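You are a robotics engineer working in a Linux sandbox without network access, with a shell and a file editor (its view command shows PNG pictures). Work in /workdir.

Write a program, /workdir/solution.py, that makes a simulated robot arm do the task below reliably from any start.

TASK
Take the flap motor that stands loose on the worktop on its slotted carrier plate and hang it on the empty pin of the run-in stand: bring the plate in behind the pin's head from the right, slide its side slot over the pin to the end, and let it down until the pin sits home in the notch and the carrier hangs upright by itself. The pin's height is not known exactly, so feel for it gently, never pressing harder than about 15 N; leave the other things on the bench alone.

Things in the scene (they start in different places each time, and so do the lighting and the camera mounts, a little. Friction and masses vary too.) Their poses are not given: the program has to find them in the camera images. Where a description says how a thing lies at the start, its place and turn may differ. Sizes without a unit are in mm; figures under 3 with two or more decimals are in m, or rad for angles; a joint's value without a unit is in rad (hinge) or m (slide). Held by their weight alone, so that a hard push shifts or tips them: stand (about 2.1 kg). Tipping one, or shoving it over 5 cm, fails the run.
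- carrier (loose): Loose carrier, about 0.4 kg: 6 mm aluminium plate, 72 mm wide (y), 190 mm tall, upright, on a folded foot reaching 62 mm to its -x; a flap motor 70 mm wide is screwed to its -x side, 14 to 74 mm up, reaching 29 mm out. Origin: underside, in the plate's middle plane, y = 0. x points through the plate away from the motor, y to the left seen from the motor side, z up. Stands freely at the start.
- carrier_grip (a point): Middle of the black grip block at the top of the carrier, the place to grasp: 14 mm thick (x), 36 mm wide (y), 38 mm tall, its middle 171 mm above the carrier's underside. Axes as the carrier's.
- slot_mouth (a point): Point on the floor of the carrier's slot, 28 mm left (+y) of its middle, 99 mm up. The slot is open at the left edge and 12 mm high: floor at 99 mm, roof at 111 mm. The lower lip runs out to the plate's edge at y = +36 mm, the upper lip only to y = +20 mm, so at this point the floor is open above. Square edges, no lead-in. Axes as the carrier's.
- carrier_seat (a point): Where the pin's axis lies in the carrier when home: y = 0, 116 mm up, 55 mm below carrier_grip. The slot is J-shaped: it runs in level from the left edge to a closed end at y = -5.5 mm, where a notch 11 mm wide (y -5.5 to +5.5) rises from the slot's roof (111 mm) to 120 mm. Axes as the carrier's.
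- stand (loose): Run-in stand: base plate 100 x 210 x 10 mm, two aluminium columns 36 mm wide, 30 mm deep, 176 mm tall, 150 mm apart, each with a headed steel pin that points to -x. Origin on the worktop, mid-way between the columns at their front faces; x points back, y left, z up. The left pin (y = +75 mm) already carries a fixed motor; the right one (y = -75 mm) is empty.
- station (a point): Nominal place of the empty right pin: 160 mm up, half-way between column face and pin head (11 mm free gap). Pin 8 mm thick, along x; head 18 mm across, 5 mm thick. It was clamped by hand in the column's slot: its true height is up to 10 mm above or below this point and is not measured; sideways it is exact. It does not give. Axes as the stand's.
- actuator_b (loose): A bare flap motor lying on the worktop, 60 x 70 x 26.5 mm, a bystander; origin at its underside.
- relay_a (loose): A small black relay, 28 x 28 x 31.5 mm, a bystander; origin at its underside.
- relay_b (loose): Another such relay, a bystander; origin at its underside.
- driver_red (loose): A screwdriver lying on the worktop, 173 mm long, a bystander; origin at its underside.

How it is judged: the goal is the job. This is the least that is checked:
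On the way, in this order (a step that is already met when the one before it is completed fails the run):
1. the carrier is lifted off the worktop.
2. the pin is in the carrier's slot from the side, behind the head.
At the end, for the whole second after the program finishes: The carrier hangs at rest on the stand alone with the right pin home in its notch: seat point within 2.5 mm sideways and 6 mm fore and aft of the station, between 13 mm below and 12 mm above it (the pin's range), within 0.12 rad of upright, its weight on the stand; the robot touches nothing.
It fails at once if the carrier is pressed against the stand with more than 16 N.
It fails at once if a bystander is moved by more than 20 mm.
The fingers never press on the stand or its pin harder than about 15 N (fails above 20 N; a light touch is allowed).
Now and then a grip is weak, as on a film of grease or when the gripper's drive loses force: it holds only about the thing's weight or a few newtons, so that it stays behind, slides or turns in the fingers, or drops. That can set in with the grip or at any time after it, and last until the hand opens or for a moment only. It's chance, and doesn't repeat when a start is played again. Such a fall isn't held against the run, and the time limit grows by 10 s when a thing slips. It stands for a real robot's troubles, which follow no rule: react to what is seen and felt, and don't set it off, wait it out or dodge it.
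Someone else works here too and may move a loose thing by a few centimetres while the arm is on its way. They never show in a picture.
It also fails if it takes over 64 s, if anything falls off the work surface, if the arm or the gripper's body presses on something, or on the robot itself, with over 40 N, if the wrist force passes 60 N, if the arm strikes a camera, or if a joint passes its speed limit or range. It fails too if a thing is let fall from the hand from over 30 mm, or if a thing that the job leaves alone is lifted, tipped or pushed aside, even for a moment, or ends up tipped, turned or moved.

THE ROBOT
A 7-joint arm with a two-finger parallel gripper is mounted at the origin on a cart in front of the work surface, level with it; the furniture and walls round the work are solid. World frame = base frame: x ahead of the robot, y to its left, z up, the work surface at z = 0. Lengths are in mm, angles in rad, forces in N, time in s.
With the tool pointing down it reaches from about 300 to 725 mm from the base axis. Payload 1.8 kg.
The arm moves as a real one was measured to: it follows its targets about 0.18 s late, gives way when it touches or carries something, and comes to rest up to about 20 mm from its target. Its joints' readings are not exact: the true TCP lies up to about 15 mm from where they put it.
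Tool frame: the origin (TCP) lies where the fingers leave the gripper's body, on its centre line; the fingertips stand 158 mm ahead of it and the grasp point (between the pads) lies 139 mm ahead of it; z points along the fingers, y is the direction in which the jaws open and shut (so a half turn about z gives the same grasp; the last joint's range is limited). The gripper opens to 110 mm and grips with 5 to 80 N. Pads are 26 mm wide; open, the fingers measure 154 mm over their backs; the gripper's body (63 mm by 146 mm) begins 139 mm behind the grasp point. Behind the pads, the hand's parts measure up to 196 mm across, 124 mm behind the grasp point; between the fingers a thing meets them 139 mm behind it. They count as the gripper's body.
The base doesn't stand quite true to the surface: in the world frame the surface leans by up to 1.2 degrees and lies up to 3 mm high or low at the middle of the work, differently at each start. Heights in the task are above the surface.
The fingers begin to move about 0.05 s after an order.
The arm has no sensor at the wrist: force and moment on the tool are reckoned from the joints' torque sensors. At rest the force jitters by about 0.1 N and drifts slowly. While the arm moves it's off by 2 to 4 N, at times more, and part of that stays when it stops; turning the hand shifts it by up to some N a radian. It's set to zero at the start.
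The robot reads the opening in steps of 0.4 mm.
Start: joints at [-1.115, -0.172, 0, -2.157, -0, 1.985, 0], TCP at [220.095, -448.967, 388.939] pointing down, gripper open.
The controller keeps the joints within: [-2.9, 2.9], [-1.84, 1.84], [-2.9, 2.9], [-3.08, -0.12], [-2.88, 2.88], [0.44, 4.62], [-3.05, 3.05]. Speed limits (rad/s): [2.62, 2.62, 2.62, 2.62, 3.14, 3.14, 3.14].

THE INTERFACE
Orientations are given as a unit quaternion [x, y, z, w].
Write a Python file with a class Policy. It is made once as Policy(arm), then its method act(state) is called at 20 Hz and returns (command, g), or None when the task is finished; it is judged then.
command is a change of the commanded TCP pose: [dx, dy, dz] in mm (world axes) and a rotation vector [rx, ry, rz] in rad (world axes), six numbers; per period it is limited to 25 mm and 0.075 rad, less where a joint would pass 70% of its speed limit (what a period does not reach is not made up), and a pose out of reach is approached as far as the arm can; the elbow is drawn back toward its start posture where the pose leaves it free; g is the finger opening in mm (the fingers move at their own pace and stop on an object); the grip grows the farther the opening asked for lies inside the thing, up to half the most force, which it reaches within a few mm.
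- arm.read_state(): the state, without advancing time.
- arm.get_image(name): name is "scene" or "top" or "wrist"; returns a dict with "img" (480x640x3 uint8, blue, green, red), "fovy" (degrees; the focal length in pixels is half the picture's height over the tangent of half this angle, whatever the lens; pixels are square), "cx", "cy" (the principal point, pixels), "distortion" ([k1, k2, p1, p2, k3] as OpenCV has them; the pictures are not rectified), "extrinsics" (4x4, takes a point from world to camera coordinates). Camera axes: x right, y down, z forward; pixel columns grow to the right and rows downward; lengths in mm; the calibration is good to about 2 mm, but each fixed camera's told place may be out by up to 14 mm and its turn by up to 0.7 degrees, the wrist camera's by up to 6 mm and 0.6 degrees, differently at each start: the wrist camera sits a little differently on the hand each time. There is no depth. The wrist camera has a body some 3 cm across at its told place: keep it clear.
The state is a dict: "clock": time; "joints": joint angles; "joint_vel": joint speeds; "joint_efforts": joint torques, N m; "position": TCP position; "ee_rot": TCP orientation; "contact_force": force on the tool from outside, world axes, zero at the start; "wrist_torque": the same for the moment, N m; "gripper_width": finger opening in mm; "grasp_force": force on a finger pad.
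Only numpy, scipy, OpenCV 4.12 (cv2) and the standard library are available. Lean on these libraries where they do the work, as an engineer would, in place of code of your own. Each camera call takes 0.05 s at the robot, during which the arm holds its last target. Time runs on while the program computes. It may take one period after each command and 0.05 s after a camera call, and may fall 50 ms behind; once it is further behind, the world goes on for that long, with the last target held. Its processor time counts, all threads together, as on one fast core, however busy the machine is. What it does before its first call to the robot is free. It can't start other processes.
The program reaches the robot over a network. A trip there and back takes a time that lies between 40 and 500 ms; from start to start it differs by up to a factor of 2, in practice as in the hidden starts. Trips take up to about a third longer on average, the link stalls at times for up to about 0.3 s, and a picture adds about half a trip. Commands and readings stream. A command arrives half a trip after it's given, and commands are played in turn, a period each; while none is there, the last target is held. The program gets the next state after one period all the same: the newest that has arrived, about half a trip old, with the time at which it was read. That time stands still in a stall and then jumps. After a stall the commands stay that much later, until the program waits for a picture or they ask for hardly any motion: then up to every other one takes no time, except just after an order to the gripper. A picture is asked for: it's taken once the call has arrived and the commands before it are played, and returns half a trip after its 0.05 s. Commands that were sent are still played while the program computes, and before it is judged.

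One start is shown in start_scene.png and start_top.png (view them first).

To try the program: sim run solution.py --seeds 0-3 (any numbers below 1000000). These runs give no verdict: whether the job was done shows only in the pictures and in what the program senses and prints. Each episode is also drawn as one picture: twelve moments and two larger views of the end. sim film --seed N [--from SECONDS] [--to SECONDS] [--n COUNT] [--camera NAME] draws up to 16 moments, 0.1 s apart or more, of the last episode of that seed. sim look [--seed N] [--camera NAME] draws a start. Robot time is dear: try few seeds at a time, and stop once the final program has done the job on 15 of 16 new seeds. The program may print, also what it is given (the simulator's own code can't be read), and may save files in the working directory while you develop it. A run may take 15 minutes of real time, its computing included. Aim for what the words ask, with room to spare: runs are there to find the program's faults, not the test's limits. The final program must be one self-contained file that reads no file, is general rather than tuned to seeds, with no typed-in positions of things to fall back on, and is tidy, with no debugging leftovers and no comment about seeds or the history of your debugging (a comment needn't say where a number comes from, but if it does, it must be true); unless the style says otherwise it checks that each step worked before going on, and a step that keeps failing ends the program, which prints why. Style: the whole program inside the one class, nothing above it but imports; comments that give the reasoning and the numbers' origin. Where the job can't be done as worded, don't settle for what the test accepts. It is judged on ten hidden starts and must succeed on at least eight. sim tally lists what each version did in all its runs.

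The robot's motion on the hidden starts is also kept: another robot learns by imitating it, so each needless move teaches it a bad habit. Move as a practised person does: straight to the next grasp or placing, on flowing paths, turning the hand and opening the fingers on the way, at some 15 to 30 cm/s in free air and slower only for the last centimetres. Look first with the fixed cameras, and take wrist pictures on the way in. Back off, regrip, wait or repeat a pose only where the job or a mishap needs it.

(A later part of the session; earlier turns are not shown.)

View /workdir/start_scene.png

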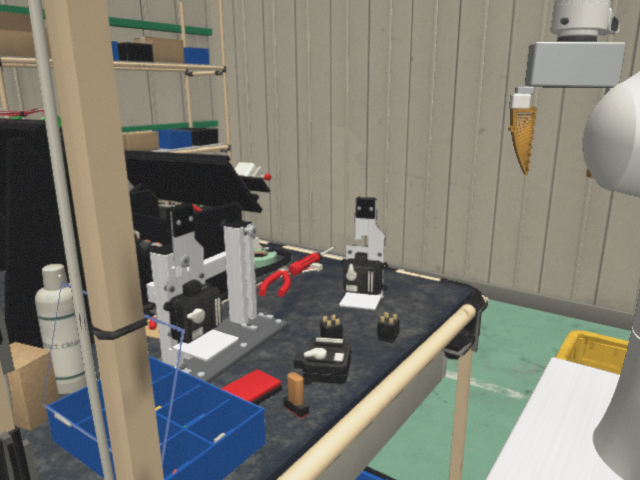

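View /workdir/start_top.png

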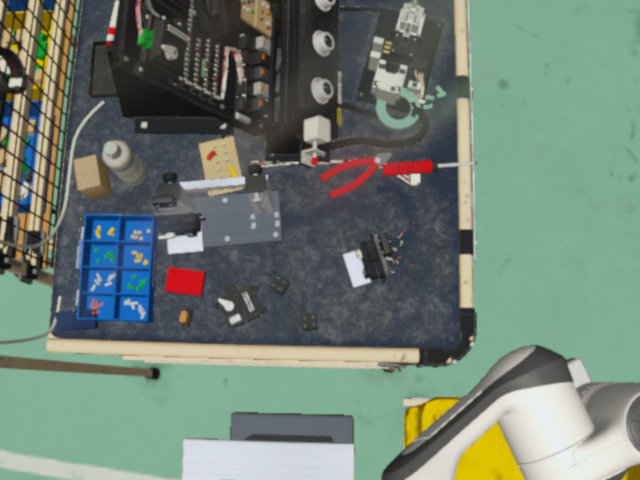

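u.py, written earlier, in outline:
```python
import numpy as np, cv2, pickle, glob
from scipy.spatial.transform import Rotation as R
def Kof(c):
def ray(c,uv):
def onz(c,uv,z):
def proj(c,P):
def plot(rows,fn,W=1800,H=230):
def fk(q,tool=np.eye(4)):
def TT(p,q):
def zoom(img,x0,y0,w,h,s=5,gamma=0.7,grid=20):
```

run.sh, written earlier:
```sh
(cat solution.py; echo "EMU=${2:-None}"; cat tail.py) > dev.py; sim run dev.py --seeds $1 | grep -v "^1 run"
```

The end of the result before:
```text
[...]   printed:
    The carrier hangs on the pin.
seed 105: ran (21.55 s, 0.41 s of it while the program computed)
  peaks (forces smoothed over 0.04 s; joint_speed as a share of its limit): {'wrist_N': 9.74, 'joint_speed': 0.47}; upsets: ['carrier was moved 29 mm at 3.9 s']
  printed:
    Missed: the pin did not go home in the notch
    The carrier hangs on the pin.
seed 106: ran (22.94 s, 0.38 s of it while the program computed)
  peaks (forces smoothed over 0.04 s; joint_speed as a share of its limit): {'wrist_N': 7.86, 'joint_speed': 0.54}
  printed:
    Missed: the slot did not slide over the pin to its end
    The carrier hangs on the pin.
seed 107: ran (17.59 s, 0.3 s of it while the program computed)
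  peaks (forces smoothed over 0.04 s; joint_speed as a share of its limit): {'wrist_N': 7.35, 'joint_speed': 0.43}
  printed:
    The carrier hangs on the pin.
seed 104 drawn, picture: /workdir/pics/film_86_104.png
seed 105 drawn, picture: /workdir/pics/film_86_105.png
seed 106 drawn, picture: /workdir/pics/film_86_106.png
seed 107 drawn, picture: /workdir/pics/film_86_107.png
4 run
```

```bash
cd /workdir && sh run.sh 105-106; cat pl.py; python3 pl.py 184065 10 16.5
```

View /workdir/p.png

```text
seed 105: ran (21.46 s, 0.4 s of it while the program computed)
  peaks (forces smoothed over 0.04 s; joint_speed as a share of its limit): {'wrist_N': 10.01, 'joint_speed': 0.47}; upsets: ['carrier was moved 29 mm at 3.9 s']
  printed:
    tag 184596
     0.42 survey stand [570.1  41.8 160. ] 0.00 carrier [ 474.5 -111.4  116. ] 2.12
     3.05 mount [ 5.7  0.9 -0.5]
     3.05 carrier 0.71 [ 3. 71.] 2 moved [-11.1 -28.5   3.5] 0.05 in hand [-19.2  24.4 -68.9   0.8   2.3   4.5] cpu 0.05
     4.47 carrier 1.00 [  7. 100.] 2 moved [22.8 22.1 -0.8] 0.01 in hand [  3.2 -30.1  -1.    0.1   0.8   0.5] cpu 0.05
     5.48 carrier 0.88 [88.] 1 moved [-0.  -0.5  1.1] -0.00 in hand [-1.5  2.5 -3.2 -0.2 -0.5 -0.6] cpu 0.01
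     9.99 both [ 0.  0. 86. 81.] stand moved [ -2.3 -12.6  -3.4  -1.2   0.7   0.7] grip [ 0.1  0.9 -3.1  0.1  0.3  0.8] seat [-45.1 -67.8  11.6]
    11.00 both [87. 88.] stand moved [ 0.2 -0.4  0.7 -0.2  0.  -0.3] grip [ 0.2  0.9 -2.9 -0.1  0.3  0.6] seat [ -7.3 -63.3  -3. ]
    14.60 feel (0, 0, 1) True from [  0.7 -32.8  -2.1] to [ -0.4 -30.7  12.9] dF [-1.   1.5 -2.3]
    17.20 feel (0, 1, 0) True from [  0.8 -18.6   9.9] to [ 0.9  1.7 10.6] dF [ 1.  -2.1  1. ]
    18.50 feel (0, 0, -1) False from [ 0.9  1.7 10.6] to [-0.8 -1.8 -0.3] dF [-2.3  0.6  2.3]
    Missed: the pin did not go home in the notch
    The carrier hangs on the pin.
    20.12 end [ 0.2 -1.4  0.2  0.8 -2.5  0.2] [ 62. 100.]
seed 106: ran (22.08 s, 0.3 s of it while the program computed)
  peaks (forces smoothed over 0.04 s; joint_speed as a share of its limit): {'wrist_N': 7.84, 'joint_speed': 0.54}
  printed:
    tag 171950
     0.41 survey stand [549.1  -4.8 160. ] -0.03 carrier [ 526.2 -120.6  116. ] 1.72
     3.20 mount [ 1.1  1.5 -2.4]
     3.20 carrier 0.76 [76.] 1 moved [-1.2 -3.6 -0. ] 0.07 in hand [ -6.2   5.9 -71.4  -1.7   1.8   5.5] cpu 0.01
     5.26 carrier 0.88 [88.] 1 moved [ 0.4  2.9 -0.2] 0.00 in hand [ 3.  -2.3 -1.  -0.7 -0.1  0.1] cpu 0.01
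     5.92 carrier 0.88 [88.] 1 moved [ 0.3 -0.2 -0.4] -0.00 in hand [ 0.8  0.9 -6.4  0.1 -0.5 -0.4] cpu 0.01
    10.72 both [ 8.  6.  9.  9. 91. 87.] stand moved [ 8.9 -0.7 -1.9  0.1 -0.8  1. ] grip [-0.1  0.3 -6.4  0.2  1.1  0.1] seat [-58.3 -78.4  17.3]
    11.78 both [82. 80.] stand moved [ 0.   0.4  0.  -0.1  0.1  0.1] grip [-0.1  0.2 -6.8  0.2  1.1  0.1] seat [ -7.5 -66.4  -3.7]
    15.33 feel (0, 0, 1) True from [  0.4 -32.6  -2.4] to [  0.  -30.8  24.9] dF [ 0.6 -0.5 -3.5]
    18.18 feel (0, 1, 0) True from [  0.2 -14.1  22.6] to [ 0.3  2.7 22.7] dF [-0.2 -2.1 -0.8]
    19.58 feel (0, 0, -1) True from [ 0.3  2.7 22.7] to [ 1.1  0.3 11.5] dF [-1.5  2.9  5. ]
    The carrier hangs on the pin.
    20.76 end [ 1.2  0.4 11.8 -0.  -1.4  0. ] [57. 88.]
seed 105 drawn, picture: /workdir/pics/film_88_105.png
seed 106 drawn, picture: /workdir/pics/film_88_106.png
2 run
from u import *; import sys
L,P,F=pickle.load(open('d/r%s.pkl'%sys.argv[1],'rb')); t0=float(sys.argv[2]) if len(sys.argv)>2 else 0
t1=float(sys.argv[3]) if len(sys.argv)>3 else 999
L=[l for l in L if t0<=l['st']['clock']<=t1]
t=np.array([l['st']['clock'] for l in L]); g=lambda k:np.array([l[k] for l in L]); s=lambda k:np.array([l['st'][k] for l in L])
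e=g('hand')-g('old'); sp=np.linalg.norm(np.gradient(s('position'),axis=0),axis=1)/np.maximum(np.gradient(t),.03); f=s('contact_force')
plot([('speed',t,sp),('err',t,np.clip(e[:,:3],-8,8)),('rot err',t,np.clip(e[:,3:],-.03,.03)),('trim',t,g('trim')*[1000,1000,1000,300,300,300]),('seat',t,np.clip(g('seat'),-35,25)),('F',t,np.clip(f-np.median(f[len(f)//2:],0),-8,8)),('grip',t,np.c_[s('gripper_width'),s('grasp_force')])],'p.png')
```

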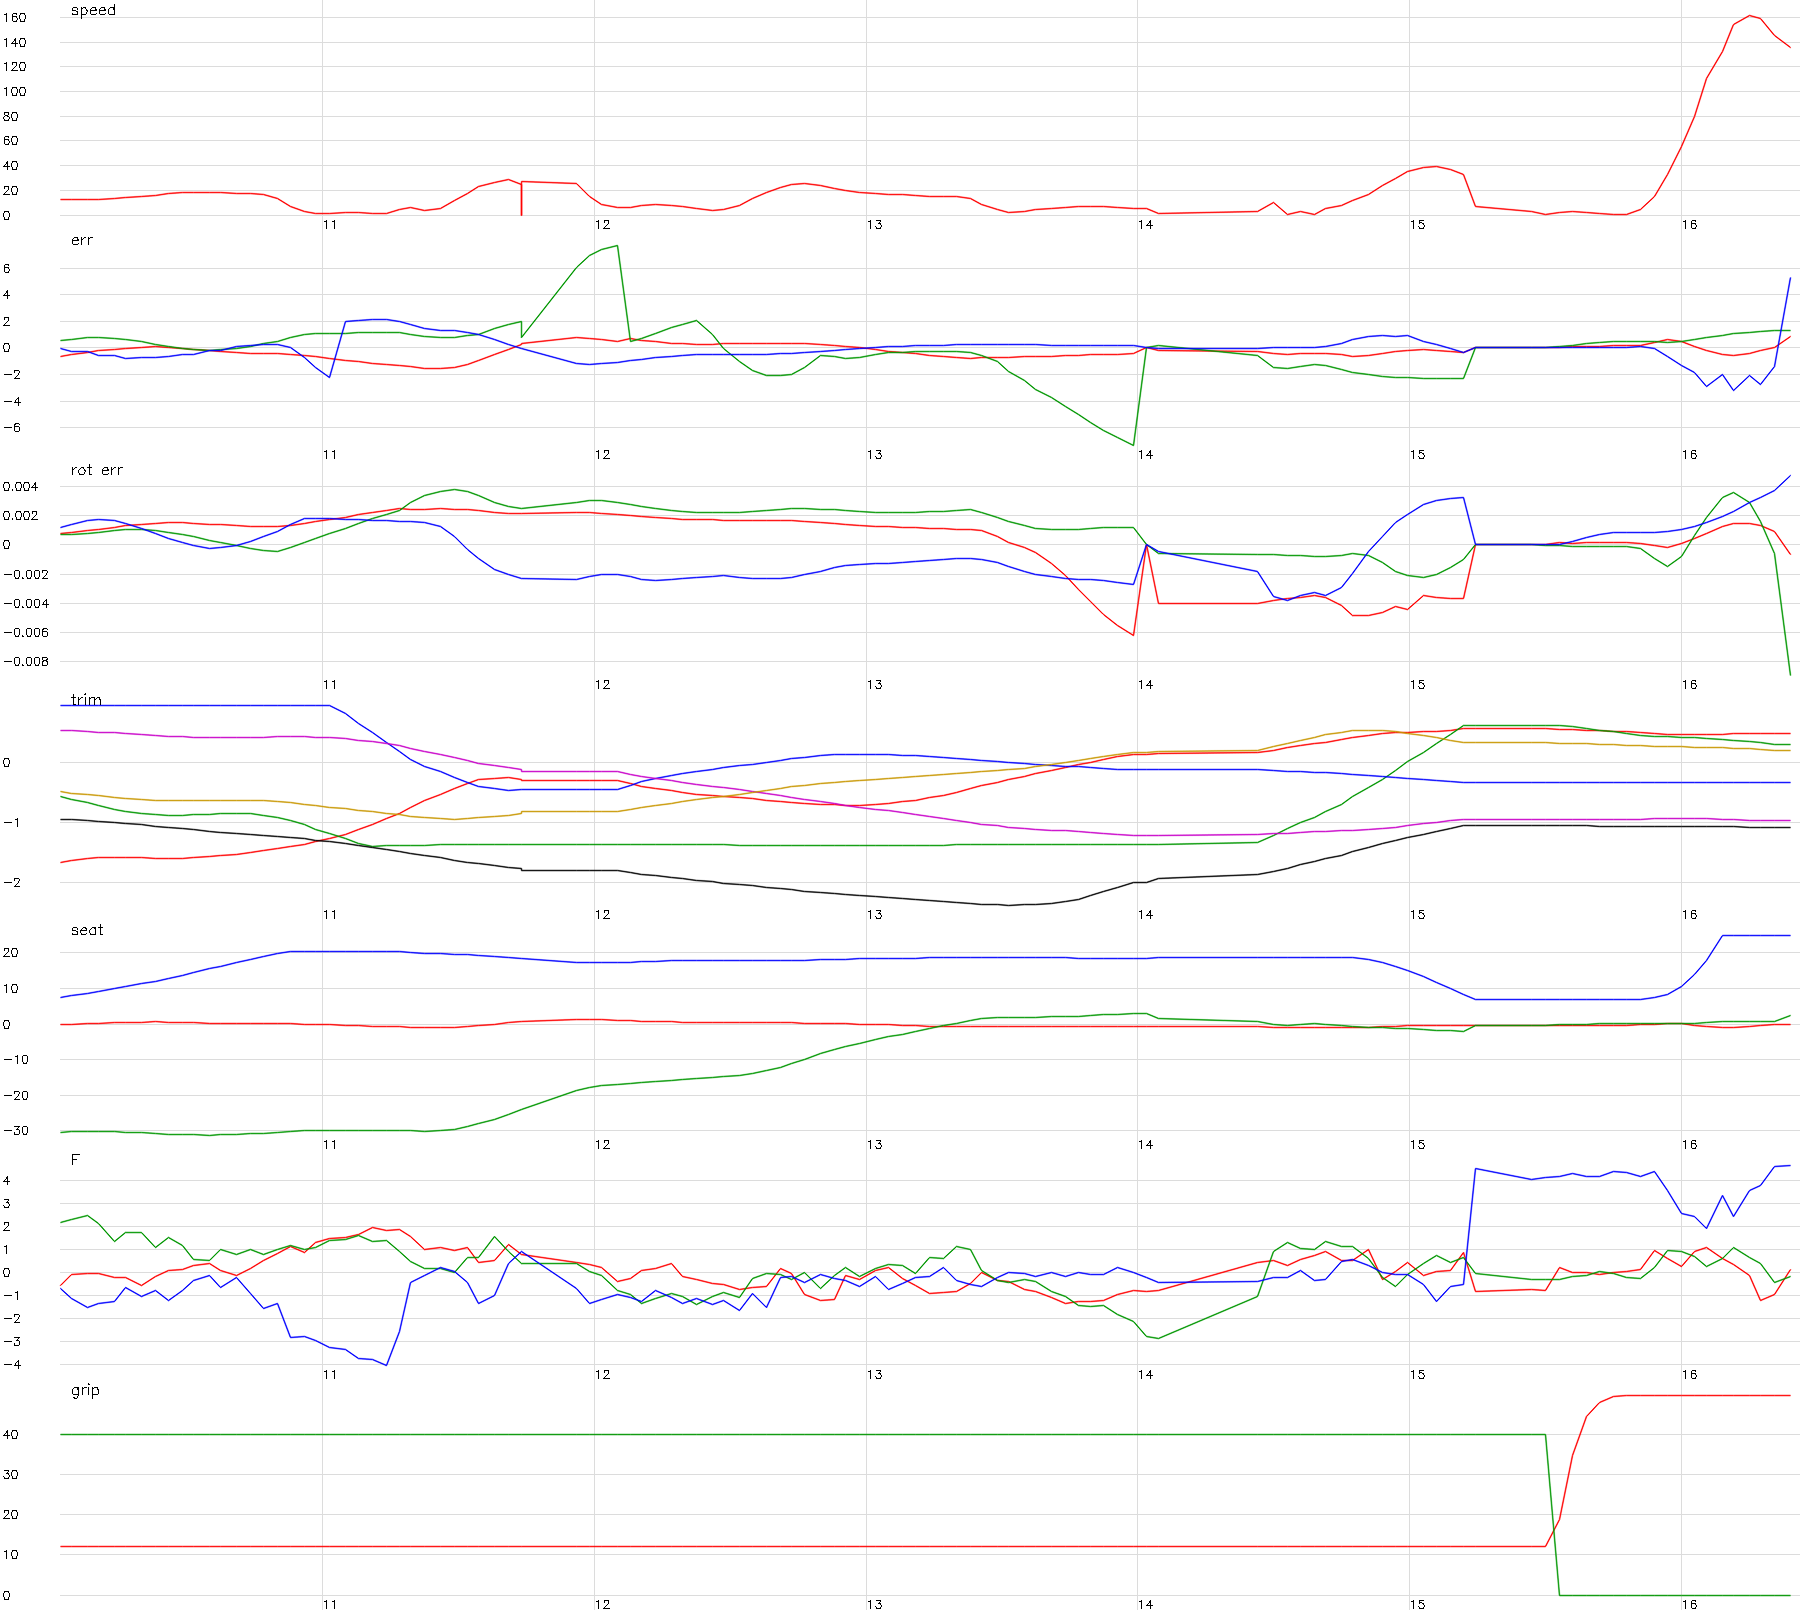

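```bash
cd /workdir && python3 pl.py 184596 13.5 20
```

View /workdir/p.png

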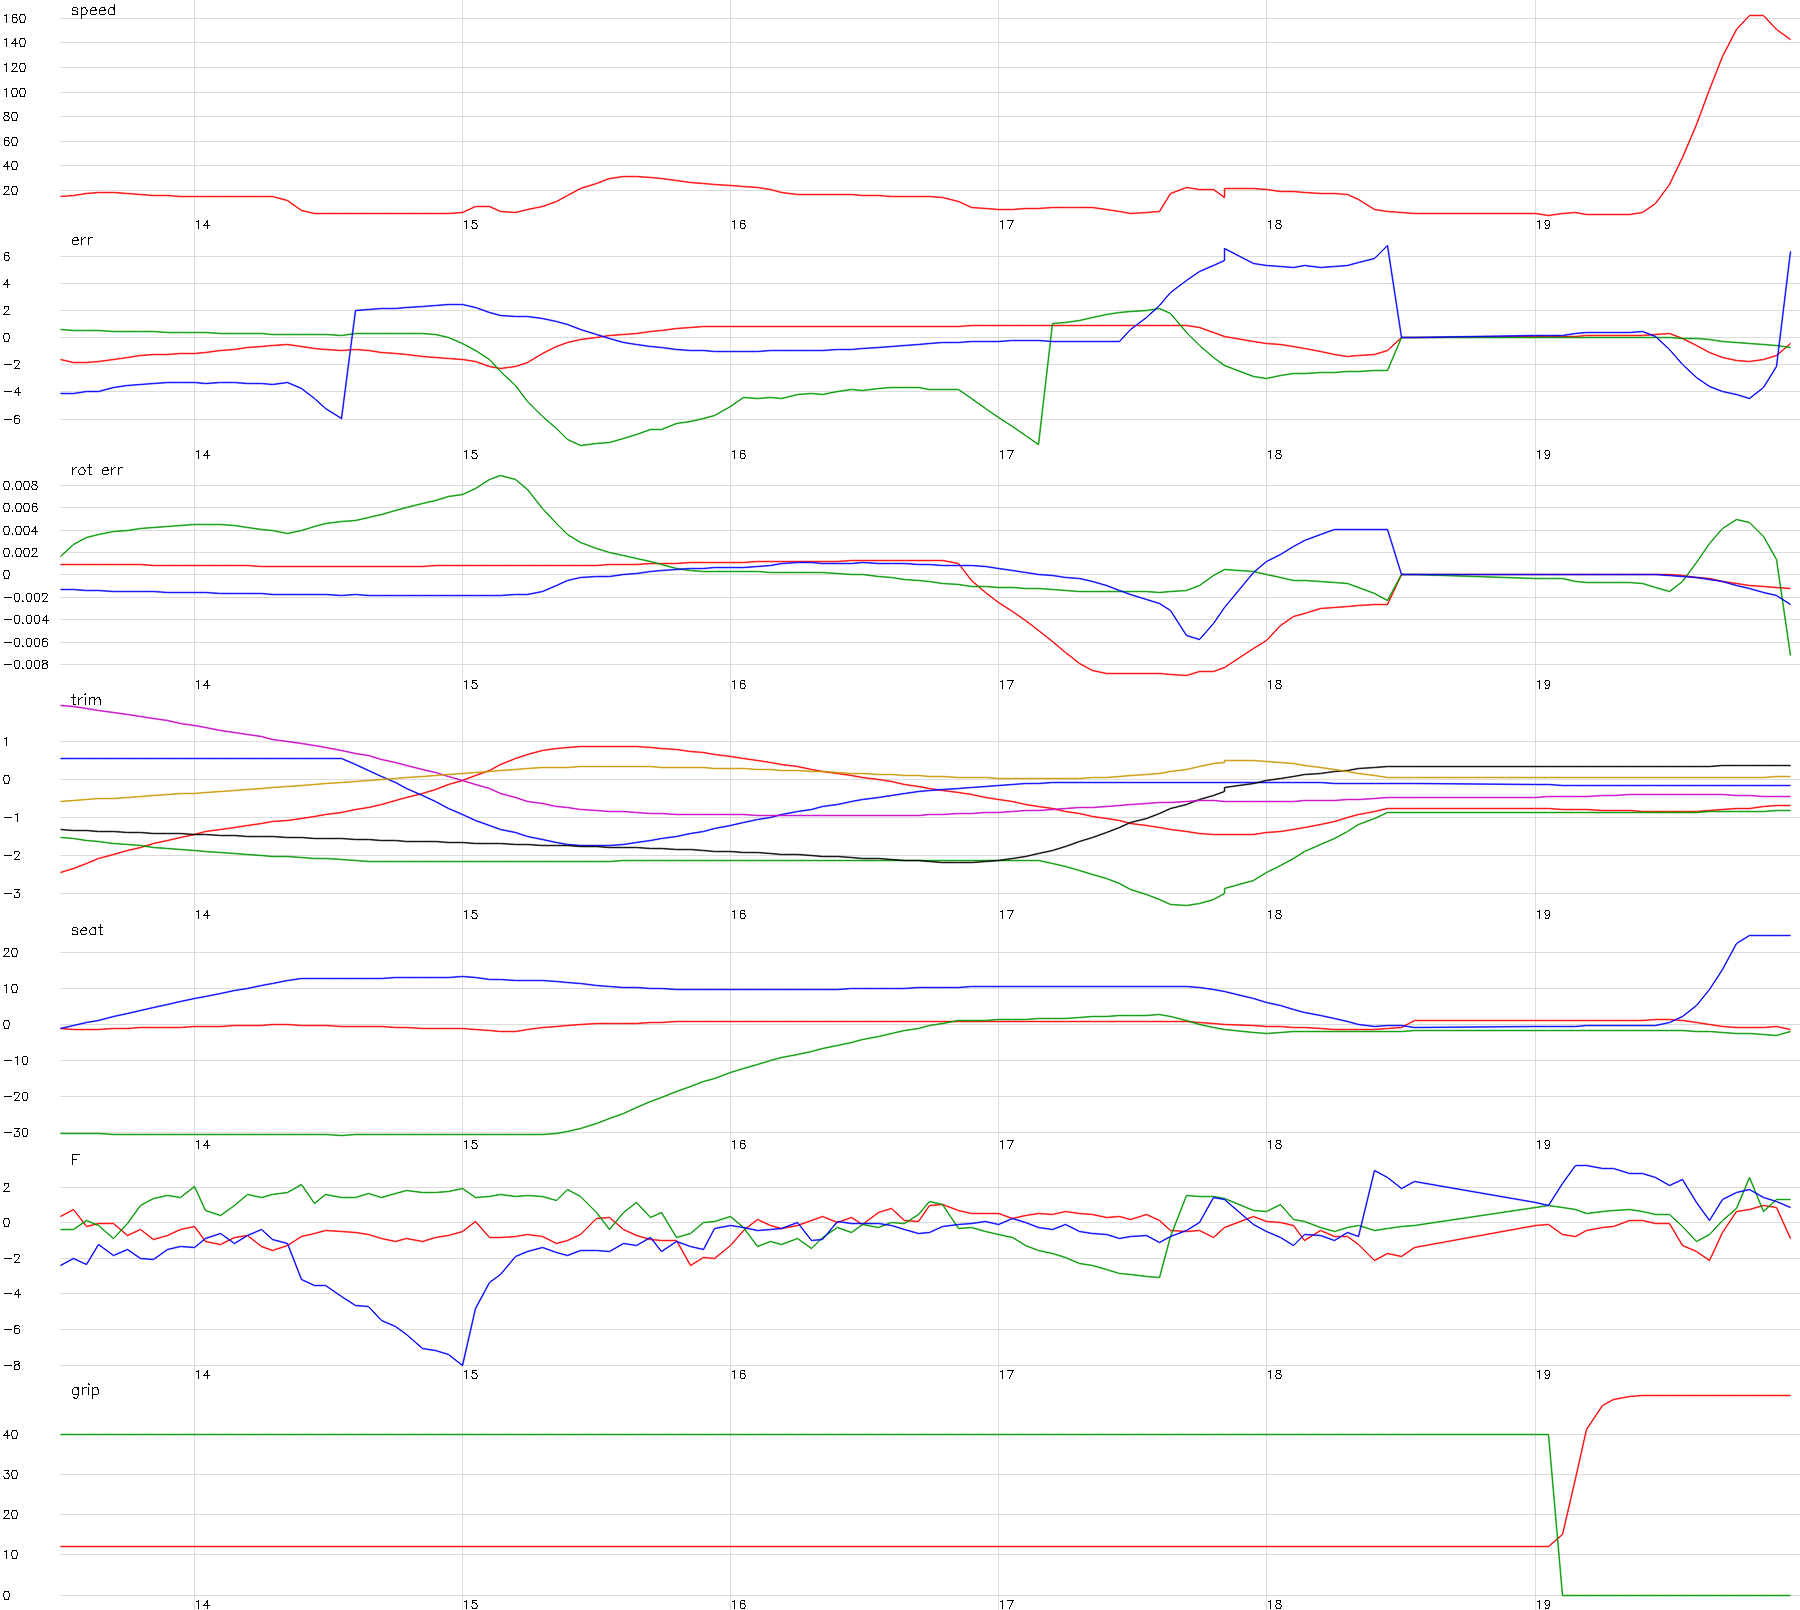

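```bash
cd /workdir && cat > dbg12.py <<'E'
from u import *
np.set_printoptions(suppress=True,precision=2,linewidth=200)
for f in sorted(glob.glob('d/r*.pkl')):
    L,P,F=pickle.load(open(f,'rb'))
    if len(L)<100: continue
    path=np.array([l['path'][:3] for l in L]); h=np.array([l['hand'][:3] for l in L]); t=np.array([l['st']['clock'] for l in L])
    v=np.linalg.norm(np.diff(path,axis=0,prepend=path[:1]),axis=1)/.05
    out=[]
    for a in range(20,len(L)-20,20):
        if v[a-10:a+20].mean()<10: out.append(' .'); continue
        e=[np.var(h[a:a+20]-path[a-k:a+20-k],axis=0).sum()+0.3*((h[a:a+20]-path[a-k:a+20-k]).mean(0)**2).sum() for k in range(0,18)]
        out.append('%2d'%np.argmin(e))
    dt=np.diff(t)
    print(f,'pic %.2f %.2f'%(P[1][2]['clock']-P[0][2]['clock'],P[2][2]['clock']-P[1][2]['clock']),' '.join(out),'stalls',t[1:][dt<.02].round(1))
E
python3 dbg12.py
```

```text
d/r171950.pkl pic 0.14 0.14  9  8 11  .  6  .  .  7  7  6  7  6  6  8  9  7  6 stalls [ 0.8  0.8  0.8  1.1  1.1  1.1  3.4  3.4  3.4  3.4 12.2 17.7 19.1 19.1 19.1]
d/r172033.pkl pic 0.16 0.16  8  7  5  6  7  7  6  6  7 10 11 13  8  7 10 17 stalls [ 1.3  1.3  1.3 11.4 11.4 11.4 11.4 11.4 11.9 11.9 15.2]
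d/r173244.pkl pic 0.17 0.17  6  5  7  7  .  4 13 10  7  7  6  .  .  3  1  6 stalls [6.6 6.6 6.6 6.6 6.6 7.7 9.2 9.2 9.2 9.2 9.2]
d/r173647.pkl pic 0.18 0.17  6  7  7  7  7  7  6  5  6  5  5  7  8 stalls [13.1 13.1 15.1 15.1 15.1]
d/r175154.pkl pic 0.18 0.19  7 11 10  7  7  8  8  7  6  7  7  7  7  6  9 stalls [ 2.3  2.3  2.3  2.3 13.4]
d/r175753.pkl pic 0.21 0.19  7  7  7  6  7  9  9  9 10  7  9  6  8 12 stalls [ 0.8  0.8  7.9  7.9  8.8  8.8 12.6]
d/r175852.pkl pic 0.21 0.18  7  7  7  7  7  7  7 13  7  5  . 17 stalls [ 5.9  5.9  5.9  8.5 14.8 14.8]
d/r175919.pkl pic 0.16 0.16  7  9  7  6  5  6  6  6  6  7  6  7  6  4  4  6 stalls [2.1 2.1 2.1]
d/r175973.pkl pic 0.16 0.13  9  9  6  6  6  6  6  5  6  9  8  9 stalls [ 1.   1.   1.   1.  10.5 10.5 12.2 12.2 14.6 14.6 14.6 14.6]
d/r176463.pkl pic 0.16 0.14  7  6  7  6  6  7  6  6  6  5  9  2  7 stalls [ 1.5 15.5]
d/r176502.pkl pic 0.22 0.21  7  6  8  8  6  7  7  8  7  6  7  8 stalls [1.1 8.7]
d/r177005.pkl pic 0.16 0.17  7  7  7  7  7  7  7  6  6  8  9  7  6  9 stalls [12.1 12.1 17.1]
d/r177025.pkl pic 0.18 0.19  6  9  7  7  6  7  7  7  7  7  7  6  5  6  6  8 stalls [ 2.7  2.7  2.7 12.9]
d/r177332.pkl pic 0.21 0.20  7  8  8  8  .  6  8  7  5  7  6  7  8 11 stalls [ 7.3 11.1 14.9 14.9 14.9 14.9]
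d/r179385.pkl pic 0.15 0.15  6  6  7  7  .  6  7  7 15  8  6  7  7  6  6  9  6  7  7  5 stalls [ 2.4  2.4  2.4 11.9 11.9 20.  25.  25. ]
d/r180064.pkl pic 0.13 0.20  6  6  6  6  6  6  5  8  5  6  7  8 stalls [9.4]
d/r180507.pkl pic 0.35 0.15  6  6  7  7  .  .  6  7  6  6  5  6 10  6  9 stalls [ 2.   3.7 15.3 15.3]
d/r180734.pkl pic 0.18 0.19  6  6  8  8  7  .  7  7  8  7  7  5  7  7  6 stalls [ 4.  4.  4. 16.]
d/r180940.pkl pic 0.19 0.20  6  6  7  7  7  9  9  8  8  7 10  6  7  7  8  7  8  6  7  9 11 10  8 stalls [ 6.8  6.8  6.8 10.9 11.6 13.5 13.5 13.5 13.5 18.1 18.1 21.5 21.5 21.5 21.5 23.1 23.1 23.1 23.7 23.7 23.7 26.9 26.9 26.9]
d/r181453.pkl pic 0.13 0.14  6  6  6  6  6  6  6  7  7  6  5  5  9  4  7 stalls [ 9.6 16.8 16.8]
d/r182829.pkl pic 0.14 0.14  6  6  6  7  .  7  7  6  6 10  5  7  6  8 stalls [ 7.4  7.4 10.6]
d/r182856.pkl pic 0.21 0.20  8  6  6  7  7  7  7  6  8 11 12  5  8 10 10 stalls [ 2.2  2.2  2.2  2.2  9.6 11.  11.  11.  14.8 17.6 17.6]
d/r184065.pkl pic 0.14 0.14  6  7  9  8  7  7  6  7  5  5  7 16  6 stalls [ 4.1  4.1 11.7 11.7 11.7]
d/r184596.pkl pic 0.16 0.15  6  6  7  6  7  .  7  7  7 11 11 12 12 11 17 11 stalls [ 2.8 10.4 11.1 11.1 11.1 11.1 17.8]
d/r185390.pkl pic 0.18 0.20  8  7  8 11  8 11  7  7  7  9  5  8  7 10 stalls [ 0.9  0.9  4.8  4.8  4.8  4.8  5.5  5.5 13.  13. ]
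```

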